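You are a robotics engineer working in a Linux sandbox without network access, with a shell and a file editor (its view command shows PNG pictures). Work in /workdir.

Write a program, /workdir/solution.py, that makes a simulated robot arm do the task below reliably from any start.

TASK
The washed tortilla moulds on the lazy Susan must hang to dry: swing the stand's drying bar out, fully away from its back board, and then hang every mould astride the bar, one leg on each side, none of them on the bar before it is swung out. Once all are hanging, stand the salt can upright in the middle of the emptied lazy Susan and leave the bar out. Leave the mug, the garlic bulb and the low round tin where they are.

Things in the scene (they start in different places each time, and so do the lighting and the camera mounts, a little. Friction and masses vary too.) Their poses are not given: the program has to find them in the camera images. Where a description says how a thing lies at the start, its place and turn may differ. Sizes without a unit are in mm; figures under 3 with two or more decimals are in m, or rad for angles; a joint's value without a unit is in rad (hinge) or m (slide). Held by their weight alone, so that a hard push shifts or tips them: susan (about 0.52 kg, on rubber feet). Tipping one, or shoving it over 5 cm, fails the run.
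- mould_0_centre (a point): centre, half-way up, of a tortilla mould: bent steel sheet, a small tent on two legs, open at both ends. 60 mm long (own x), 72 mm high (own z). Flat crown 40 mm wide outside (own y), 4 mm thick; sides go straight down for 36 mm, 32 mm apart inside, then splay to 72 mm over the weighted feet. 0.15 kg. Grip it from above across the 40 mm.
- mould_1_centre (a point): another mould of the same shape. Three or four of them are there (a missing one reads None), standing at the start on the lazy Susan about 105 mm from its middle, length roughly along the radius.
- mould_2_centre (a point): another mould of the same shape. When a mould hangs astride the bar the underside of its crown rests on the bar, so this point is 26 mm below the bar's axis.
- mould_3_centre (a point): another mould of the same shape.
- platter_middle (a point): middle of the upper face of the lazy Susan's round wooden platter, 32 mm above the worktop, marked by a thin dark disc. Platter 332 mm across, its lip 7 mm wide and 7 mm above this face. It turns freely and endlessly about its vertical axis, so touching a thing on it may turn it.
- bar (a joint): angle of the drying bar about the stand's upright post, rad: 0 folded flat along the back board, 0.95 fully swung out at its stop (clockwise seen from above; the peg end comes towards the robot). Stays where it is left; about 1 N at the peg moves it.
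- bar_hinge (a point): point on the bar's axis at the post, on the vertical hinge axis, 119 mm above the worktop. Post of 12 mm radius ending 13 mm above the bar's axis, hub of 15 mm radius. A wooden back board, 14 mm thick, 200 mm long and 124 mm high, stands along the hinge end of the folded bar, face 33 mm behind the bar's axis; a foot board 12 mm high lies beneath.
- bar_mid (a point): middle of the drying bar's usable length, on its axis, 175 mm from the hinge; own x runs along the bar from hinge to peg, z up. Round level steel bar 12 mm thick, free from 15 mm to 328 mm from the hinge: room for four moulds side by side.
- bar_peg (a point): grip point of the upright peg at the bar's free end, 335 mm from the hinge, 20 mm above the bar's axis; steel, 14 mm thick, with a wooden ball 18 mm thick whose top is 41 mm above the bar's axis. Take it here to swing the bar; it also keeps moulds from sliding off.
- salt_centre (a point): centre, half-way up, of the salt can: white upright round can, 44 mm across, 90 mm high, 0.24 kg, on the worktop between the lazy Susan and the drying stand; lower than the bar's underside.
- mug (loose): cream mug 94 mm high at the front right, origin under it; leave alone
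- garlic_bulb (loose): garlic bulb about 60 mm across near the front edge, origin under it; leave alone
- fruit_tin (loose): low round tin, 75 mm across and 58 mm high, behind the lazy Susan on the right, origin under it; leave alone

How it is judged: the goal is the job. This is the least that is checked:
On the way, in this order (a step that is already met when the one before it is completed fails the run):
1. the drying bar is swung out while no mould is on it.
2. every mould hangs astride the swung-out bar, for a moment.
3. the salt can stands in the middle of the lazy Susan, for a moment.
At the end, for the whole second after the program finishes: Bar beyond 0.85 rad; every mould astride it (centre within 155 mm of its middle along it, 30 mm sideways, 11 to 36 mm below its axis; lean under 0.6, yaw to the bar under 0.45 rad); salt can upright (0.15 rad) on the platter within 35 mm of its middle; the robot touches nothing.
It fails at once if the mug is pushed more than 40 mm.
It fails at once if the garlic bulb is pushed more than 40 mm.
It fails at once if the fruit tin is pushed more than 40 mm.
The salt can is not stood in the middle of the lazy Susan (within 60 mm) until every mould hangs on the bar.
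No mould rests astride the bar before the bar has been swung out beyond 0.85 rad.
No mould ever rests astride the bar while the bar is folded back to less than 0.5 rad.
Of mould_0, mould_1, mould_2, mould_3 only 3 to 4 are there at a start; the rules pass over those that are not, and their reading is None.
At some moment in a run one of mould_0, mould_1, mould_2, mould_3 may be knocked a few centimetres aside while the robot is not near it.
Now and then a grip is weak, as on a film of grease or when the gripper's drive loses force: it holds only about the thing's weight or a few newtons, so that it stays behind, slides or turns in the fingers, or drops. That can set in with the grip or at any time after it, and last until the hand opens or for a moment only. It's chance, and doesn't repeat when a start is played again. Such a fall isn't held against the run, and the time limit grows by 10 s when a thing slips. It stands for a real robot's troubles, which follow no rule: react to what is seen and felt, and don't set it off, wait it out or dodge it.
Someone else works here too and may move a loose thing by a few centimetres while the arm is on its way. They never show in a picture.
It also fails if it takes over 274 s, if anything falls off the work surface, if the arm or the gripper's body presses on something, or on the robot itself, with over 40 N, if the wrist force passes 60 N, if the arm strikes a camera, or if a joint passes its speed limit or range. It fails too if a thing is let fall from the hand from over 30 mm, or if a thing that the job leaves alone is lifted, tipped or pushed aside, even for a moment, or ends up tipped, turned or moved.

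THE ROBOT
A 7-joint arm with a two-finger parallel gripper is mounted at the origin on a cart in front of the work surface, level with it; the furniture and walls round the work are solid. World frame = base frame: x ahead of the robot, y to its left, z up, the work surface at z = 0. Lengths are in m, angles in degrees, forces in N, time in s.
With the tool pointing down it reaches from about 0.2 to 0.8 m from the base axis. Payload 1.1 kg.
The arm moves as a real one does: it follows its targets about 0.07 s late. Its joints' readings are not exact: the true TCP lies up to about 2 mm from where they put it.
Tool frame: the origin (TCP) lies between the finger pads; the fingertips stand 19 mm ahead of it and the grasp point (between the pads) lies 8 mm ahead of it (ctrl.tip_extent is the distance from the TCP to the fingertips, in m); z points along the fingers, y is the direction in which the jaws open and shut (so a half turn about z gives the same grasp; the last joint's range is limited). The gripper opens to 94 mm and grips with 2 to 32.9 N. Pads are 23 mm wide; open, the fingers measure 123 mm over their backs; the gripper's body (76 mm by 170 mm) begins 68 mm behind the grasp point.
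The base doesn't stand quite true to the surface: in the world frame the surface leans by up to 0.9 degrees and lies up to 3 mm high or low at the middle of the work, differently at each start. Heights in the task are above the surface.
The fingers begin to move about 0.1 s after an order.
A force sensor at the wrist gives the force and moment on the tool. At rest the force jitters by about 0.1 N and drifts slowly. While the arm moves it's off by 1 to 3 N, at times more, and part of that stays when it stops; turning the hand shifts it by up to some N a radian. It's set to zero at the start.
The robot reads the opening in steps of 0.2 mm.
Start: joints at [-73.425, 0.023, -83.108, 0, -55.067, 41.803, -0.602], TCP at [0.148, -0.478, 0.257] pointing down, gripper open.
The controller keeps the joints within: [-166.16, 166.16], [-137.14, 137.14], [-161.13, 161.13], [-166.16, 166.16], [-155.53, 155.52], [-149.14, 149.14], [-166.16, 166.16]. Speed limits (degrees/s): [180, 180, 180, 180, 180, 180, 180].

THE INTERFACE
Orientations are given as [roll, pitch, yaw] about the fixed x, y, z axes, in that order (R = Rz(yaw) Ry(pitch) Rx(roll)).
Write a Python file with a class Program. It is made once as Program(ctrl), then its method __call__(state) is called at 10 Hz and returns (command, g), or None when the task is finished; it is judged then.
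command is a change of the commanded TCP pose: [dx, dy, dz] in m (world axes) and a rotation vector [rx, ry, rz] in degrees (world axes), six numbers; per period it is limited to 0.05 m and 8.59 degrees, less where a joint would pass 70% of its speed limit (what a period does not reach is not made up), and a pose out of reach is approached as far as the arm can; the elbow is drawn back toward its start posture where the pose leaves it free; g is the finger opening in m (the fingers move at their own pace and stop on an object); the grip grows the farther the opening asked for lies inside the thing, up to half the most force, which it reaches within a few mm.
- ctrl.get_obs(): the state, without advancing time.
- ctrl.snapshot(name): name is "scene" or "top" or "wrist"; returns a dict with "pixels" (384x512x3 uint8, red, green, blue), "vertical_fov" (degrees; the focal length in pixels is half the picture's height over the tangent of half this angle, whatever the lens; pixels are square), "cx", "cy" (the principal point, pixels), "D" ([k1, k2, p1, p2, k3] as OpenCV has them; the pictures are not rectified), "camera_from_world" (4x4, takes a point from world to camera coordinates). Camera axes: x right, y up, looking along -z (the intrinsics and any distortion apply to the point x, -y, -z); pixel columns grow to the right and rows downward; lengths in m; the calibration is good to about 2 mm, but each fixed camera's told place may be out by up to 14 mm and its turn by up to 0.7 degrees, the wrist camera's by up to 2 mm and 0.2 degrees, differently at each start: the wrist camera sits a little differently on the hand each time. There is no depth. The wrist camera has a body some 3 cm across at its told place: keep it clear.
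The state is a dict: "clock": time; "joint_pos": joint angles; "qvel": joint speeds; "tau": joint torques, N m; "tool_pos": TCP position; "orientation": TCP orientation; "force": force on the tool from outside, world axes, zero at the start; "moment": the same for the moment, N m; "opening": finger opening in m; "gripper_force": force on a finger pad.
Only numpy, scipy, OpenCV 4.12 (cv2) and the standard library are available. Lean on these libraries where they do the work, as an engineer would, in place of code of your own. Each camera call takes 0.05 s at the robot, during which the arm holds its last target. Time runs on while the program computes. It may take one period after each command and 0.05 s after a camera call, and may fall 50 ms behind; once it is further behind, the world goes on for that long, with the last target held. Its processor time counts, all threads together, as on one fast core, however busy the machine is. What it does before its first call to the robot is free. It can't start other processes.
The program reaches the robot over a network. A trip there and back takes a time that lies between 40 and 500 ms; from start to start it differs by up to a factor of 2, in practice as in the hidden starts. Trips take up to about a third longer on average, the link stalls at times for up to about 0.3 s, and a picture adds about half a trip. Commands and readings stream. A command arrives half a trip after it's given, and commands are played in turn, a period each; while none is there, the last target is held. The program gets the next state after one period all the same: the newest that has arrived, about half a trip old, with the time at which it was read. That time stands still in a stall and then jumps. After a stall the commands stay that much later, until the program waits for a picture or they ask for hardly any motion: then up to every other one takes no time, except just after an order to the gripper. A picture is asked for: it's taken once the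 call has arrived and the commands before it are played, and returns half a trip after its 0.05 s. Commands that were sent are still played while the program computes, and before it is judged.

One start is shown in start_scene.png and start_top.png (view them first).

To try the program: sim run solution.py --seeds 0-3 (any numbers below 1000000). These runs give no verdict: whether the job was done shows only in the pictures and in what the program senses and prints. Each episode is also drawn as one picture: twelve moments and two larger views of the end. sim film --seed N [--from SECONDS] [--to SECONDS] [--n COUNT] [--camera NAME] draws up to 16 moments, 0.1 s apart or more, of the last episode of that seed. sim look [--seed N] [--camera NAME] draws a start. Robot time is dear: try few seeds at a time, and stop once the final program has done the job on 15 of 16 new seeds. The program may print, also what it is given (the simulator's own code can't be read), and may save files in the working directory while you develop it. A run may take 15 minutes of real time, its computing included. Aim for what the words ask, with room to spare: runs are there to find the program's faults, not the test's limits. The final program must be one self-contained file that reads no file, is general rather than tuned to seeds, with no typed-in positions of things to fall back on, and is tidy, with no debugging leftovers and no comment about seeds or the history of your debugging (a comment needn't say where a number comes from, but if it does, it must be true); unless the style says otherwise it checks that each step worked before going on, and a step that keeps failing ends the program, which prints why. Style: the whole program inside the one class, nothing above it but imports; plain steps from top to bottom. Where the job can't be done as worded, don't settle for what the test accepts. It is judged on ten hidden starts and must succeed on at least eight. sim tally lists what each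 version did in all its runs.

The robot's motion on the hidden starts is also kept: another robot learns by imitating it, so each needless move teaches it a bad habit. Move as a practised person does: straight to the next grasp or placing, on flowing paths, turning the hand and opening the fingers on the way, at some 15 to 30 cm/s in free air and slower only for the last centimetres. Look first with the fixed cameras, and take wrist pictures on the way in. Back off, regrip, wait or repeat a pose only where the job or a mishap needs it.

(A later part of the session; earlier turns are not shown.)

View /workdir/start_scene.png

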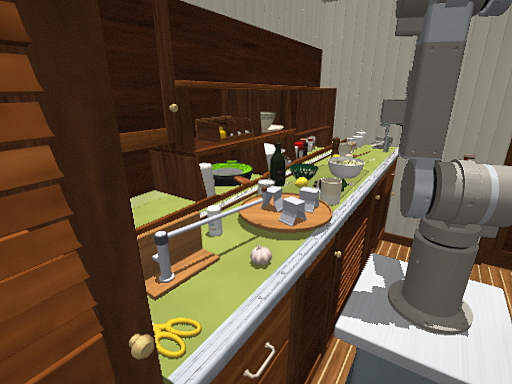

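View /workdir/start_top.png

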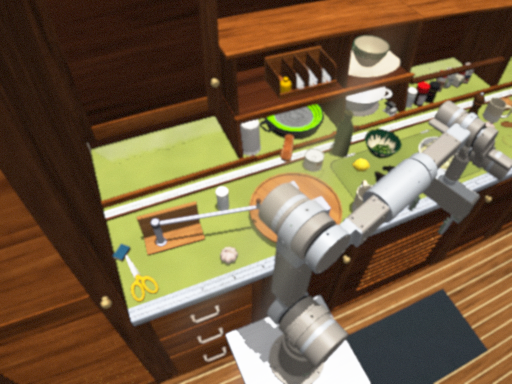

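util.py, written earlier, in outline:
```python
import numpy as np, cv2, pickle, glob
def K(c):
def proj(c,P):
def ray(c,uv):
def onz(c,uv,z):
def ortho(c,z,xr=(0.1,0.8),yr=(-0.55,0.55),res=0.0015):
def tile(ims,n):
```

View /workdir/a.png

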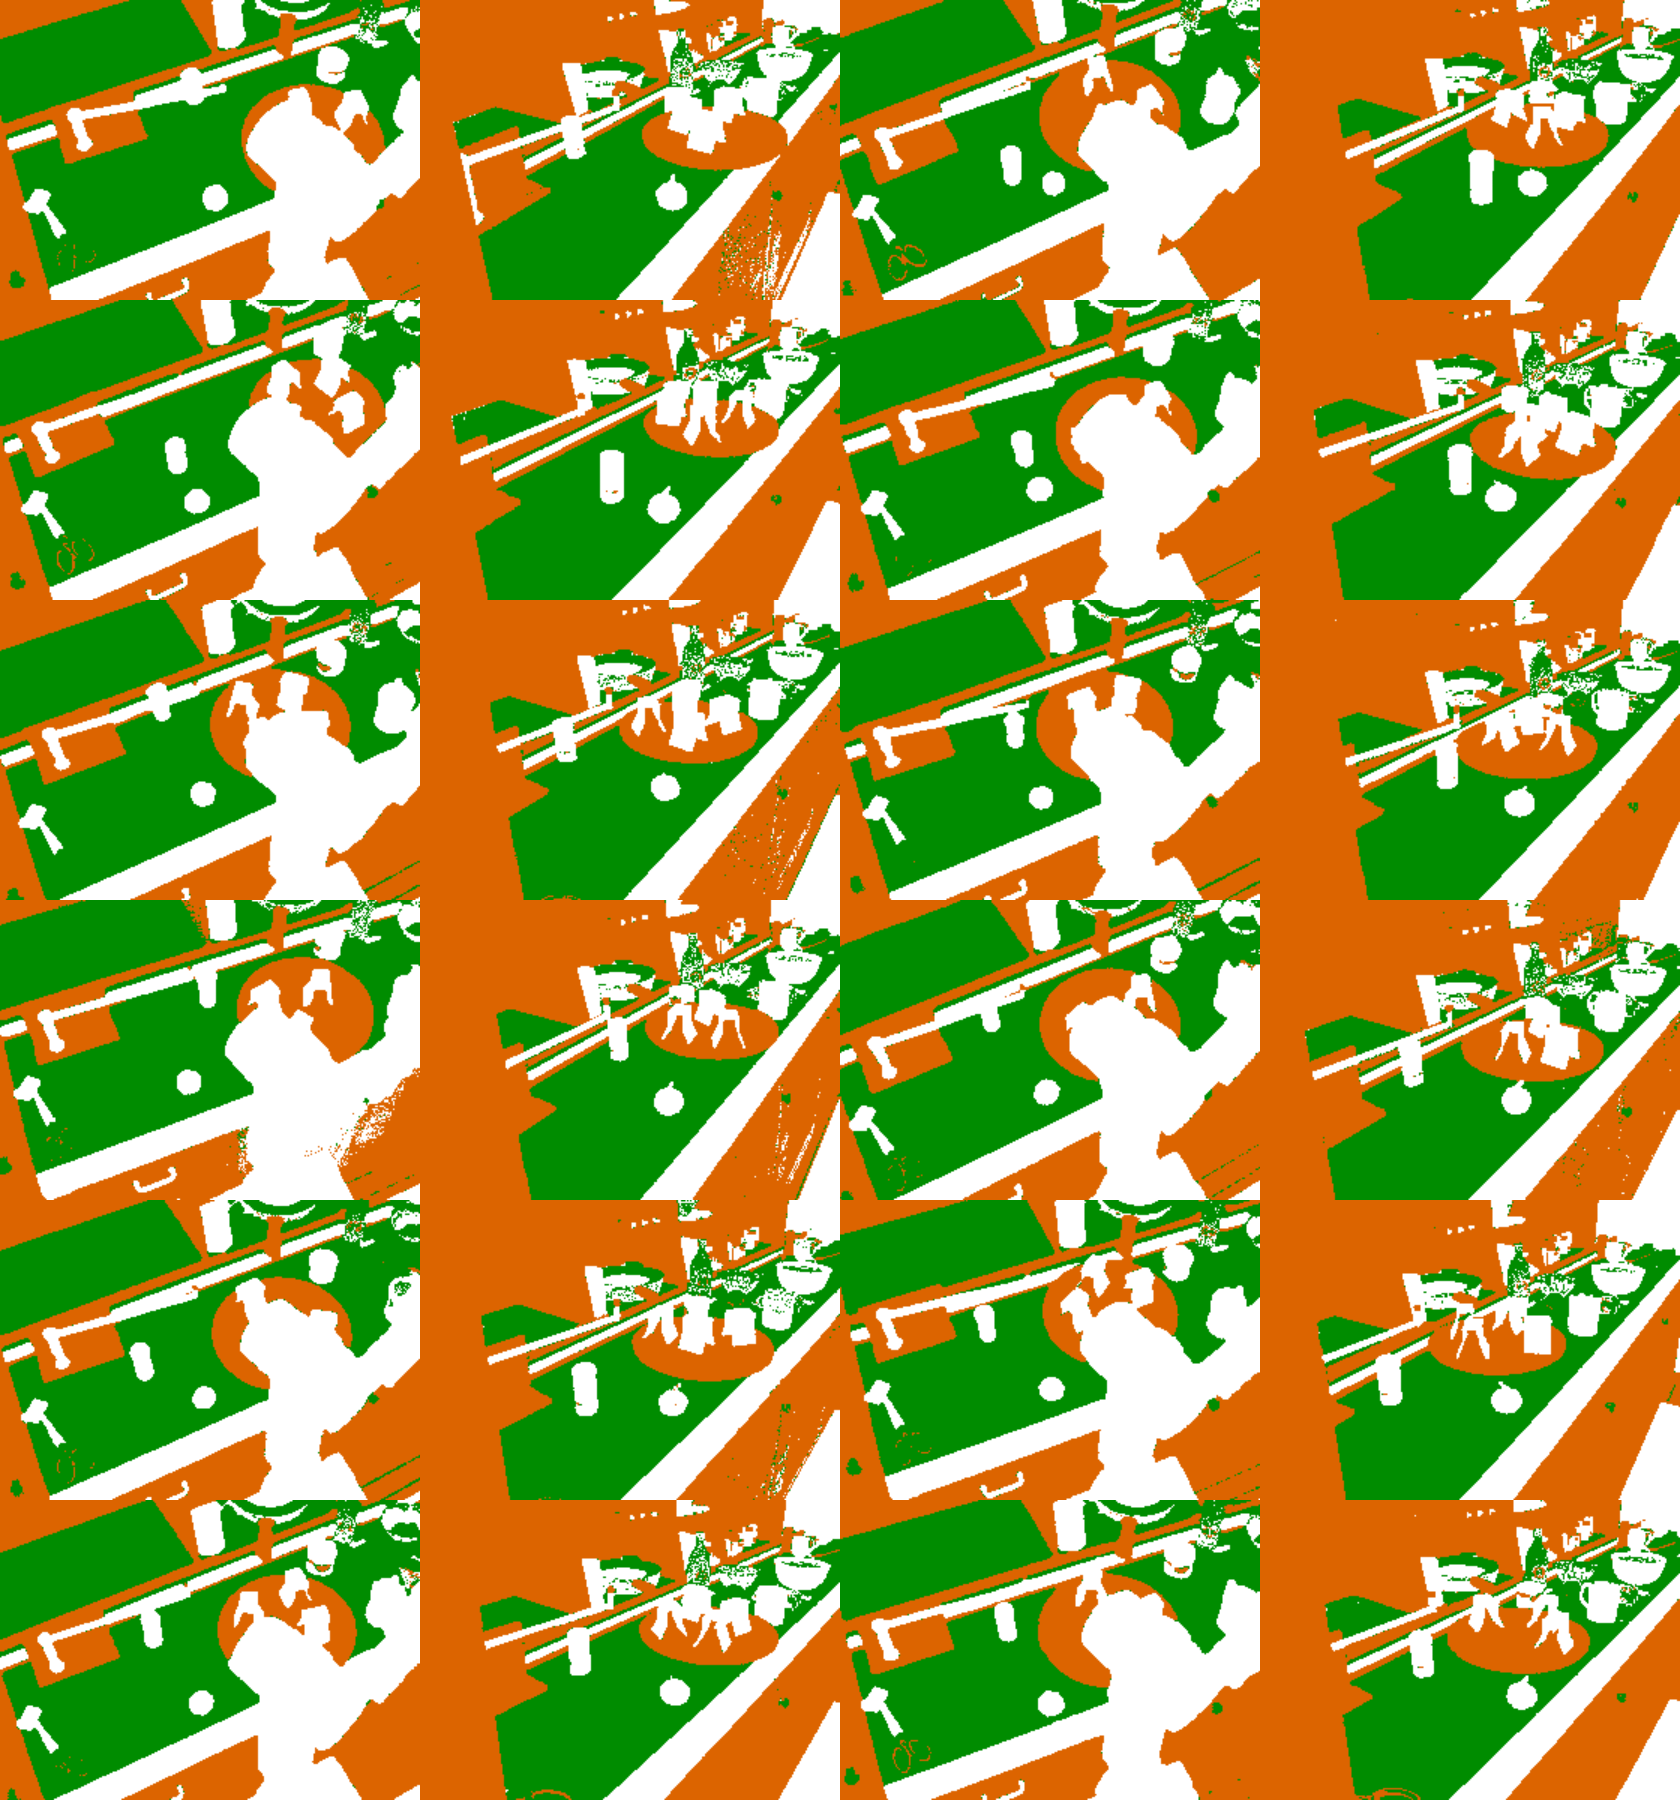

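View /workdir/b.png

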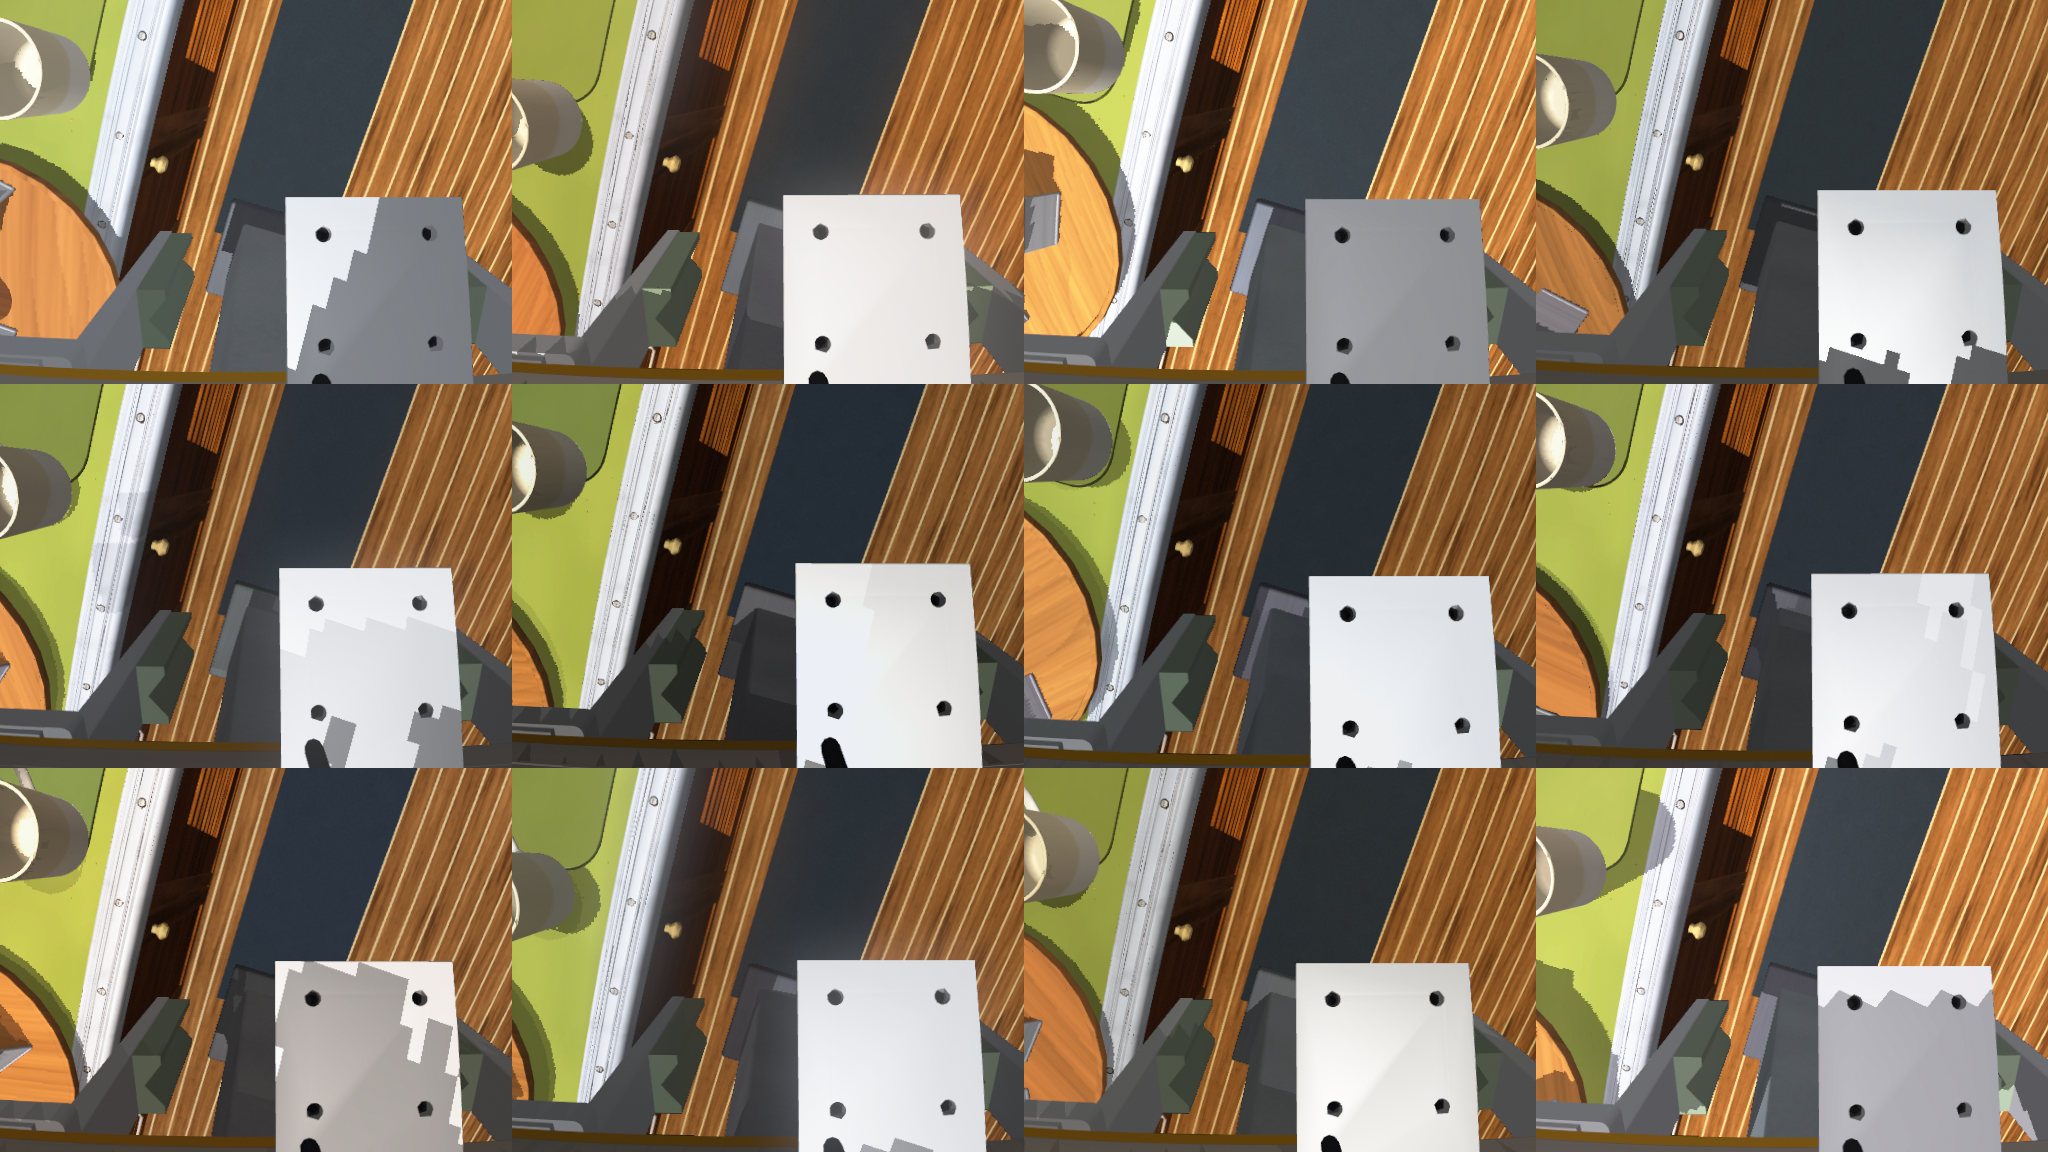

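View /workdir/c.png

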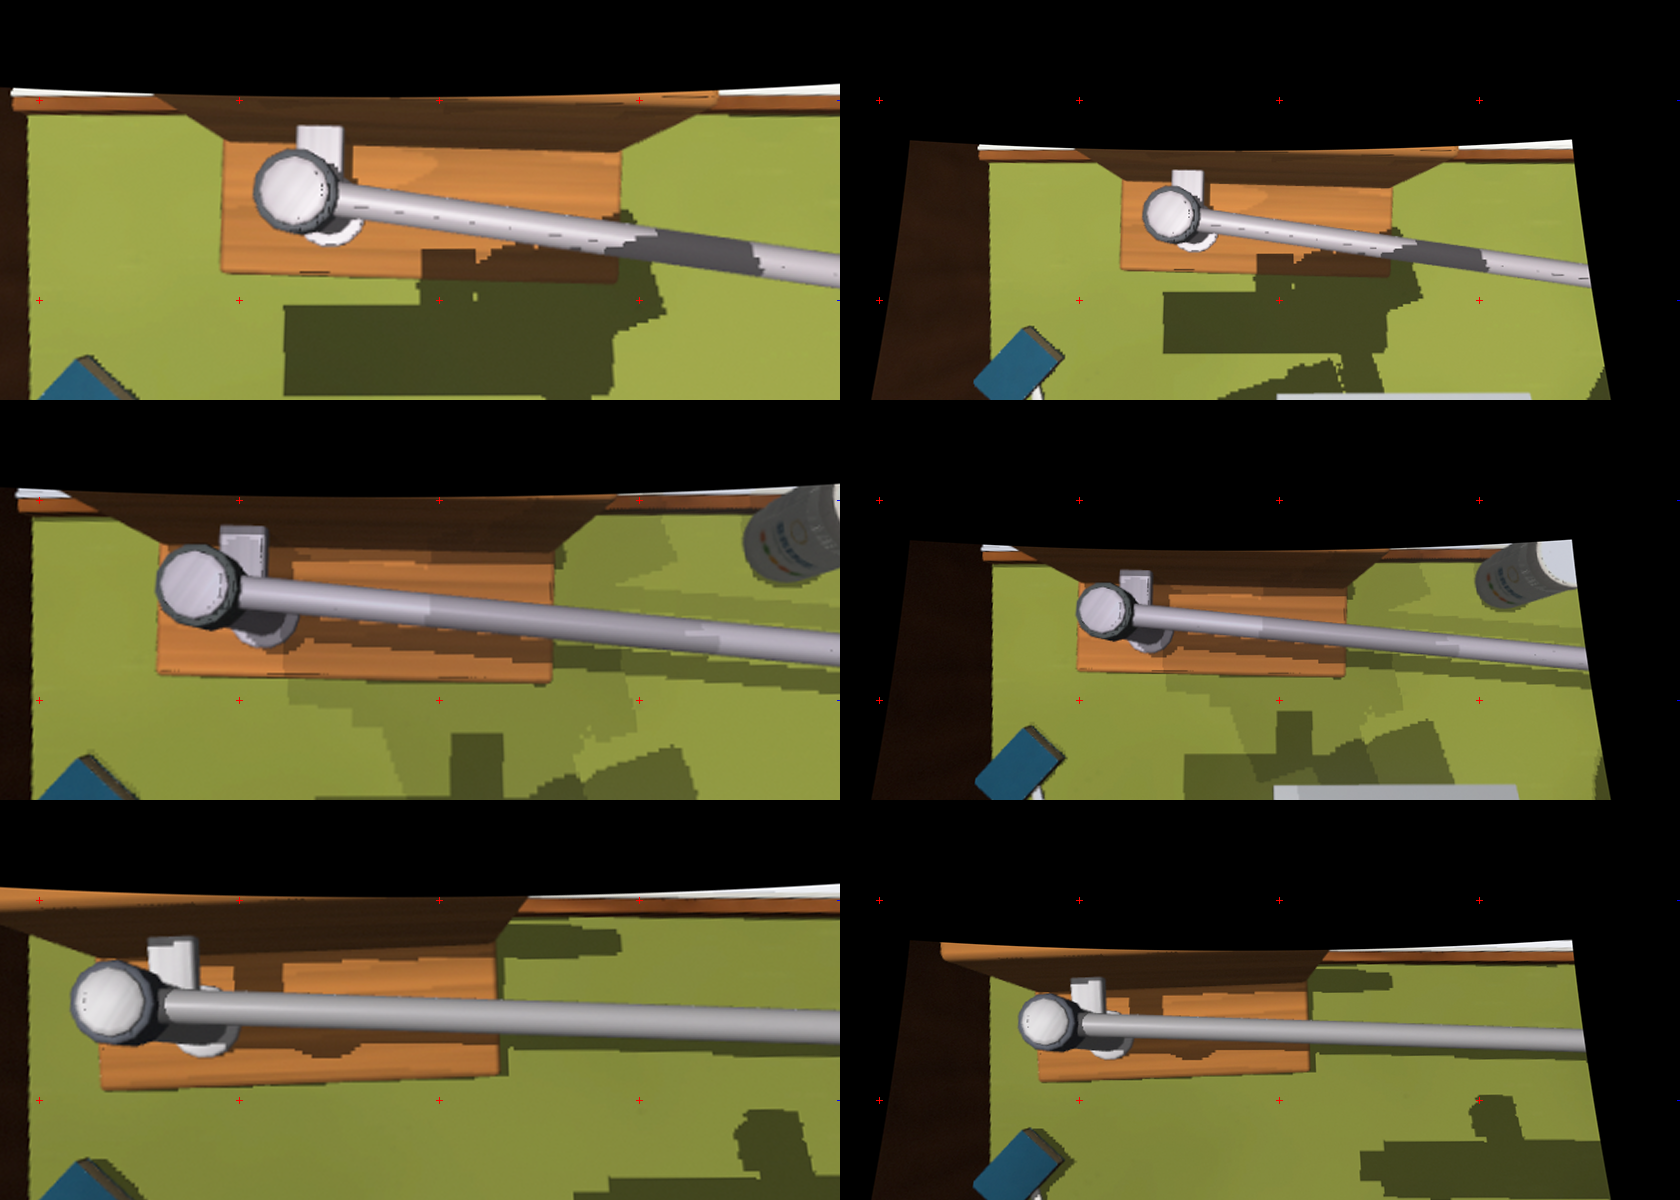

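```bash
cd /workdir; cat > solution.py <<'E'
from itertools import product
from types import SimpleNamespace

import cv2
import numpy as np
from scipy.optimize import minimize
from scipy.spatial.transform import Rotation


class Program:
    """Swing the drying bar out, hang the moulds on it, stand the salt can on the lazy Susan.

    Things are found by fitting their known outlines to pictures sorted into three colours.
    A pose is [x, y, z, yaw, pitch, roll] in m and degrees; the hand's has it pointing down at
    zero pitch and roll.
    """

    GREY, WOOD, GREEN = 1, 2, 3
    WORKTOP_X, WORKTOP_Y = (0.355, 0.69), (-0.45, 0.40)  # the green area that is searched
    PLATTER_Z, PLATTER_RADIUS = 0.032, 0.166
    BAR_Z, PEG_RADIUS, SWING = 0.119, 0.335, np.degrees(0.95)
    MOULD_HALF, CAN_HALF = 0.036, 0.045                  # half heights
    PERIOD, SPEED, ACCELERATION, CREEP = 0.1, 0.28, 0.7, 0.025
    METRIC = np.array([1, 1, 1, 0.003, 0.004, 0.004])    # path length per m and per degree

    def __init__(self, ctrl):
        cv2.setNumThreads(1)
        self.ctrl = ctrl
        self.make_shapes()

    # ------------------------------------------------------------------ shapes

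    def make_shapes(self):
        """Each shape is a list of (colour, corners of a convex piece), farthest piece first."""
        def box(xs, ys, zs):
            return np.array(list(product(xs, ys, zs))) / 1000

        def round_body(rings, x=0, sides=16):
            angles = np.linspace(0, 2 * np.pi, sides, endpoint=False)
            return np.array([(x + r * np.cos(a), r * np.sin(a), z) for r, z in rings for a in angles]) / 1000

        grey, wood, ends = self.GREY, self.WOOD, (-30, 30)
        mould = [(grey, box(ends, (-20, 20), (32, 36)))]
        for s in (-1, 1):
            mould += [(grey, box(ends, (16 * s, 20 * s), (0, 36))),
                      (grey, np.vstack([box(ends, (16 * s, 20 * s), [0]), box(ends, (31 * s, 36 * s), [-36])]))]
        rod = round_body([(6, 0), (6, 335)], sides=8)[:, ::-1] + [0, 0, self.BAR_Z]
        self.shapes = {
            "mould": mould,
            "can": [(grey, round_body([(22, -45), (22, 45)]))],
            "garlic": [(grey, round_body([(15, 0), (28, 14), (28, 30), (12, 48)]))],
            "platter": [(wood, round_body([(166, 22), (166, 39)], sides=48))],
            "stand": [(wood, box((-55, 145), (33, 47), (0, 124))), (wood, box((-55, 145), (-30, 47), (0, 12))),
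                      (grey, round_body([(12, 12), (12, 132)])), (grey, round_body([(15, 110), (15, 128)]))],
            "bar": [(grey, rod), (grey, round_body([(7, 112), (7, 145)], x=335)),
                    (wood, round_body([(5, 144), (9, 149), (9, 153), (5, 158)], x=335))],
        }

    @staticmethod
    def rotation(pose):
        return Rotation.from_euler("ZYX", pose[3:], degrees=True)

    @staticmethod
    def heading(yaw):
        return np.array([np.cos(np.radians(yaw)), np.sin(np.radians(yaw)), 0.0])

    def shape(self, kind, pose):
        """The pieces of a thing at a pose, in world coordinates."""
        turn = self.rotation(pose).as_matrix().T
        return [(colour, corners @ turn + pose[:3]) for colour, corners in self.shapes[kind]]

    # ------------------------------------------------------------------ pictures

    def picture(self, name):
        """Take a picture, rectify it and sort its pixels by colour."""
        shot = self.ctrl.snapshot(name)
        focal = shot["pixels"].shape[0] / 2 / np.tan(np.radians(shot["vertical_fov"]) / 2)
        lens = np.array([[focal, 0, shot["cx"]], [0, focal, shot["cy"]], [0, 0, 1]])
        red, green, blue = cv2.split(cv2.undistort(shot["pixels"], lens, np.asarray(shot["D"])).astype(np.float32) + 3)
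        colour = np.where(green < 0.82 * red, self.WOOD, self.GREEN).astype(np.uint8)
        colour[blue > 0.7 * np.maximum(red, green)] = self.GREY
        if name == "wrist":  # blank out the fingers and the grey plate in front of the lens
            plate = colour[172:, 264:]
            plate[plate == self.GREY] = 0
            colour[224:] = 0
        return SimpleNamespace(colour=colour, matrix=lens @ np.diag([1, -1, -1]) @ shot["camera_from_world"][:3])

    @staticmethod
    def project(view, points):
        image = points @ view.matrix[:, :3].T + view.matrix[:, 3]
        return image[:, :2] / np.maximum(image[:, 2:], 0.02)

    @staticmethod
    def unproject(view, pixel, z):
        """The point at height z that is seen at a pixel."""
        m = view.matrix
        x, y, w = np.linalg.solve(np.c_[m[:, :2], m[:, 2] * z + m[:, 3]], [*pixel, 1])
        return np.array([x / w, y / w, z])

    def paint(self, view, pieces):
        """Draw pieces as the camera would see them: the window they fall in and its colours."""
        outlines = [self.project(view, corners) for _, corners in pieces]
        every, size = np.vstack(outlines), view.colour.shape[::-1]
        low = np.clip(every.min(0) - 1, 0, np.subtract(size, 1)).astype(int)
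        high = np.clip(every.max(0) + 2, low + 1, size).astype(int)
        canvas = np.zeros((high - low)[::-1], np.uint8)
        for (colour, _), outline in zip(pieces, outlines):
            cv2.fillConvexPoly(canvas, cv2.convexHull(((outline - low) * 16).astype(np.int32)), colour, shift=4)
        return np.s_[low[1]:high[1], low[0]:high[0]], canvas

    def mask(self, view, pieces, grow=0):
        whole = np.zeros_like(view.colour)
        if pieces:
            window, canvas = self.paint(view, pieces)
            whole[window] = canvas
        return cv2.dilate(whole, np.ones((2 * grow + 1,) * 2, np.uint8)) > 0

    def worktop(self, ys=None):
        return [(self.GREEN, np.array(list(product(self.WORKTOP_X, ys or self.WORKTOP_Y, [0.0]))))]

    def evidence(self, view, zone, known=()):
        """Per colour, what each pixel says for a thing of that colour: +1 if it has the colour and lies in
        the zone, 0 if a known thing or the robot may explain it, otherwise -1."""
        fresh = self.mask(view, zone)
        votes = {}
        for colour in (self.GREY, self.WOOD):
            free = fresh & ~self.mask(view, [piece for piece in known if piece[0] == colour], grow=2)
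            votes[colour] = np.where(view.colour == colour, free, np.where(view.colour == 0, 0, -1)).astype(np.int8)
        votes[self.WOOD][view.colour == self.GREY] = 0
        return SimpleNamespace(colour=view.colour, matrix=view.matrix, votes=votes)

    def score(self, views, pieces):
        total = 0
        for view in views:
            window, canvas = self.paint(view, pieces)
            for colour in {colour for colour, _ in pieces}:
                total += int(view.votes[colour][window].sum(where=canvas == colour))
        return total

    def fit(self, views, build, start, steps, tolerance=0.05):
        """Adjust the numbers in start until the pieces that build makes of them match the views."""
        start, steps = np.asarray(start, float), np.asarray(steps, float)
        free = np.eye(len(start))[steps > 0] * steps
        simplex = np.vstack([np.zeros(len(free)), np.eye(len(free))])
        best = minimize(lambda u: -self.score(views, build(start + u @ free)), simplex[0], method="Nelder-Mead",
                        options={"initial_simplex": simplex, "xatol": tolerance, "fatol": np.inf})
        return start + best.x @ free
E
cat > t2.py <<'E'
from util import *
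import time, solution
np.set_printoptions(precision=3,suppress=True,linewidth=200)
class C:
    def snapshot(s,n): return s.d[n]
c=C(); P=solution.Program(c)
ds=[pickle.load(open(f,'rb')) for f in sorted(glob.glob('data/p_*'))]
def draw(shot,view,pieces,im=None):
    if im is None: im=cv2.undistort(shot['pixels'],K(shot),shot['D'])[:,:,::-1].copy()
    im=cv2.resize(im,None,fx=2,fy=2,interpolation=cv2.INTER_CUBIC)
    for col,p in pieces:
        cv2.polylines(im,[cv2.convexHull(((P.project(view,p)*2+.5)*16).astype(np.int32))],True,(0,0,255) if col==1 else (255,0,0),1,cv2.LINE_AA,4)
    return im
if __name__=='__main__':
  ims=[]
  for d in ds:
    c.d=d; t=time.process_time()
    top=P.picture('top'); sc=P.picture('scene')
    def search(views,kind,xs,ys,z=0,yaw=0,step=.02,turn=0):
        b=lambda q:P.shape(kind,q)
        q=max((np.array([x,y,z,yaw,0,0]) for x in np.arange(*xs,step) for y in np.arange(*ys,step)),key=lambda q:P.score(views,b(q)))
        return P.fit(views,b,q,[step/2,step/2,0,turn,0,0])
    ev=P.evidence(top,P.worktop())
    pl=search([ev],'platter',P.WORKTOP_X,P.WORKTOP_Y,step=.05)
    pl2=search([P.evidence(sc,P.worktop())],'platter',P.WORKTOP_X,P.WORKTOP_Y,step=.05)
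    ev=P.evidence(top,P.worktop(),P.shape('platter',pl))
    st=search([ev],'stand',P.WORKTOP_X,(pl[1]+.3,.4),yaw=270,step=.025,turn=3)
    bar=max((st-[0,0,0,a,0,0] for a in np.arange(0,55,1.)),key=lambda q:P.score([P.evidence(top,P.shape('bar',q))] if 0 else [ev],P.shape('bar',q)))
    known=P.shape('stand',st)+P.shape('bar',bar)
    ev=P.evidence(top,P.worktop((pl[1]+.17,st[1])),known)
    ga=search([ev],'garlic',(.37,.47),(pl[1]+.2,st[1]))
    ev=P.evidence(top,P.worktop((pl[1]+.1,st[1])),known+P.shape('garlic',ga))
    can=search([ev],'can',P.WORKTOP_X,(pl[1]+.14,st[1]),z=.045)
    u=P.heading(st[3]-P.SWING); n=P.heading(st[3]-P.SWING+90)
    print(pl[:2],pl2[:2]-pl[:2],st[[0,1,3]],st[3]-bar[3],'can',can[:2],np.array([(can-st)[:3]@u,(can-st)[:3]@n]),'gar',np.array([(ga-st)[:3]@u,(ga-st)[:3]@n]),round(time.process_time()-t,2))
    ims.append(draw(d['top'],top,P.shape('platter',pl)+known+P.shape('garlic',ga)+P.shape('can',can))[280:600,200:760])
  cv2.imwrite('a.png',tile(ims,3))
E
python3 t2.py
```

View /workdir/a.png

```text
[ 0.423 -0.243] [0.167 0.687] [  0.651   0.24  270.16 ] 11.0 can [ 0.454 -0.118] [0.369 0.175] gar [0.34  0.023] 0.11
[ 0.487 -0.185] [0.097 0.629] [  0.605   0.307 271.714] 6.0 can [0.453 0.08 ] [0.258 0.089] gar [0.351 0.099] 0.1
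[ 0.474 -0.293] [0.104 0.763] [  0.663   0.318 270.238] 3.0 can [ 0.374 -0.114] [0.488 0.182] gar [0.398 0.223] 0.11
[ 0.455 -0.207] [0.124 0.67 ] [  0.645   0.246 271.105] 8.0 can [0.511 0.03 ] [0.237 0.093] gar [0.317 0.03 ] 0.09
[ 0.487 -0.209] [0.094 0.652] [  0.619   0.283 271.278] 7.0 can [0.66  0.024] [0.122 0.232] gar [0.326 0.07 ] 0.1
[ 0.51  -0.183] [0.088 0.624] [  0.641   0.312 267.217] 9.0 can [0.576 0.021] [0.212 0.209] gar [0.359 0.095] 0.09
[ 0.486 -0.282] [0.107 0.725] [  0.631   0.297 271.059] 2.0 can [ 0.379 -0.119] [0.451 0.184] gar [0.376 0.201] 0.1
[ 0.496 -0.207] [0.096 0.645] [  0.637   0.3   269.08 ] 4.0 can [0.656 0.035] [0.135 0.229] gar [0.358 0.107] 0.1
[ 0.467 -0.213] [0.128 0.667] [  0.638   0.28  267.571] 4.0 can [0.532 0.116] [0.178 0.08 ] gar [0.338 0.082] 0.1
[ 0.558 -0.191] [0.021 0.632] [  0.669   0.323 268.333] 3.0 can [0.62  0.107] [0.162 0.152] gar [0.384 0.101] 0.1
[ 0.456 -0.229] [0.143 0.681] [  0.638   0.287 267.891] 4.0 can [ 0.419 -0.094] [0.393 0.197] gar [0.353 0.072] 0.1
[ 0.487 -0.165] [0.084 0.617] [  0.613   0.326 272.245] 6.0 can [0.579 0.056] [0.192 0.193] gar [0.383 0.07 ] 0.09
```

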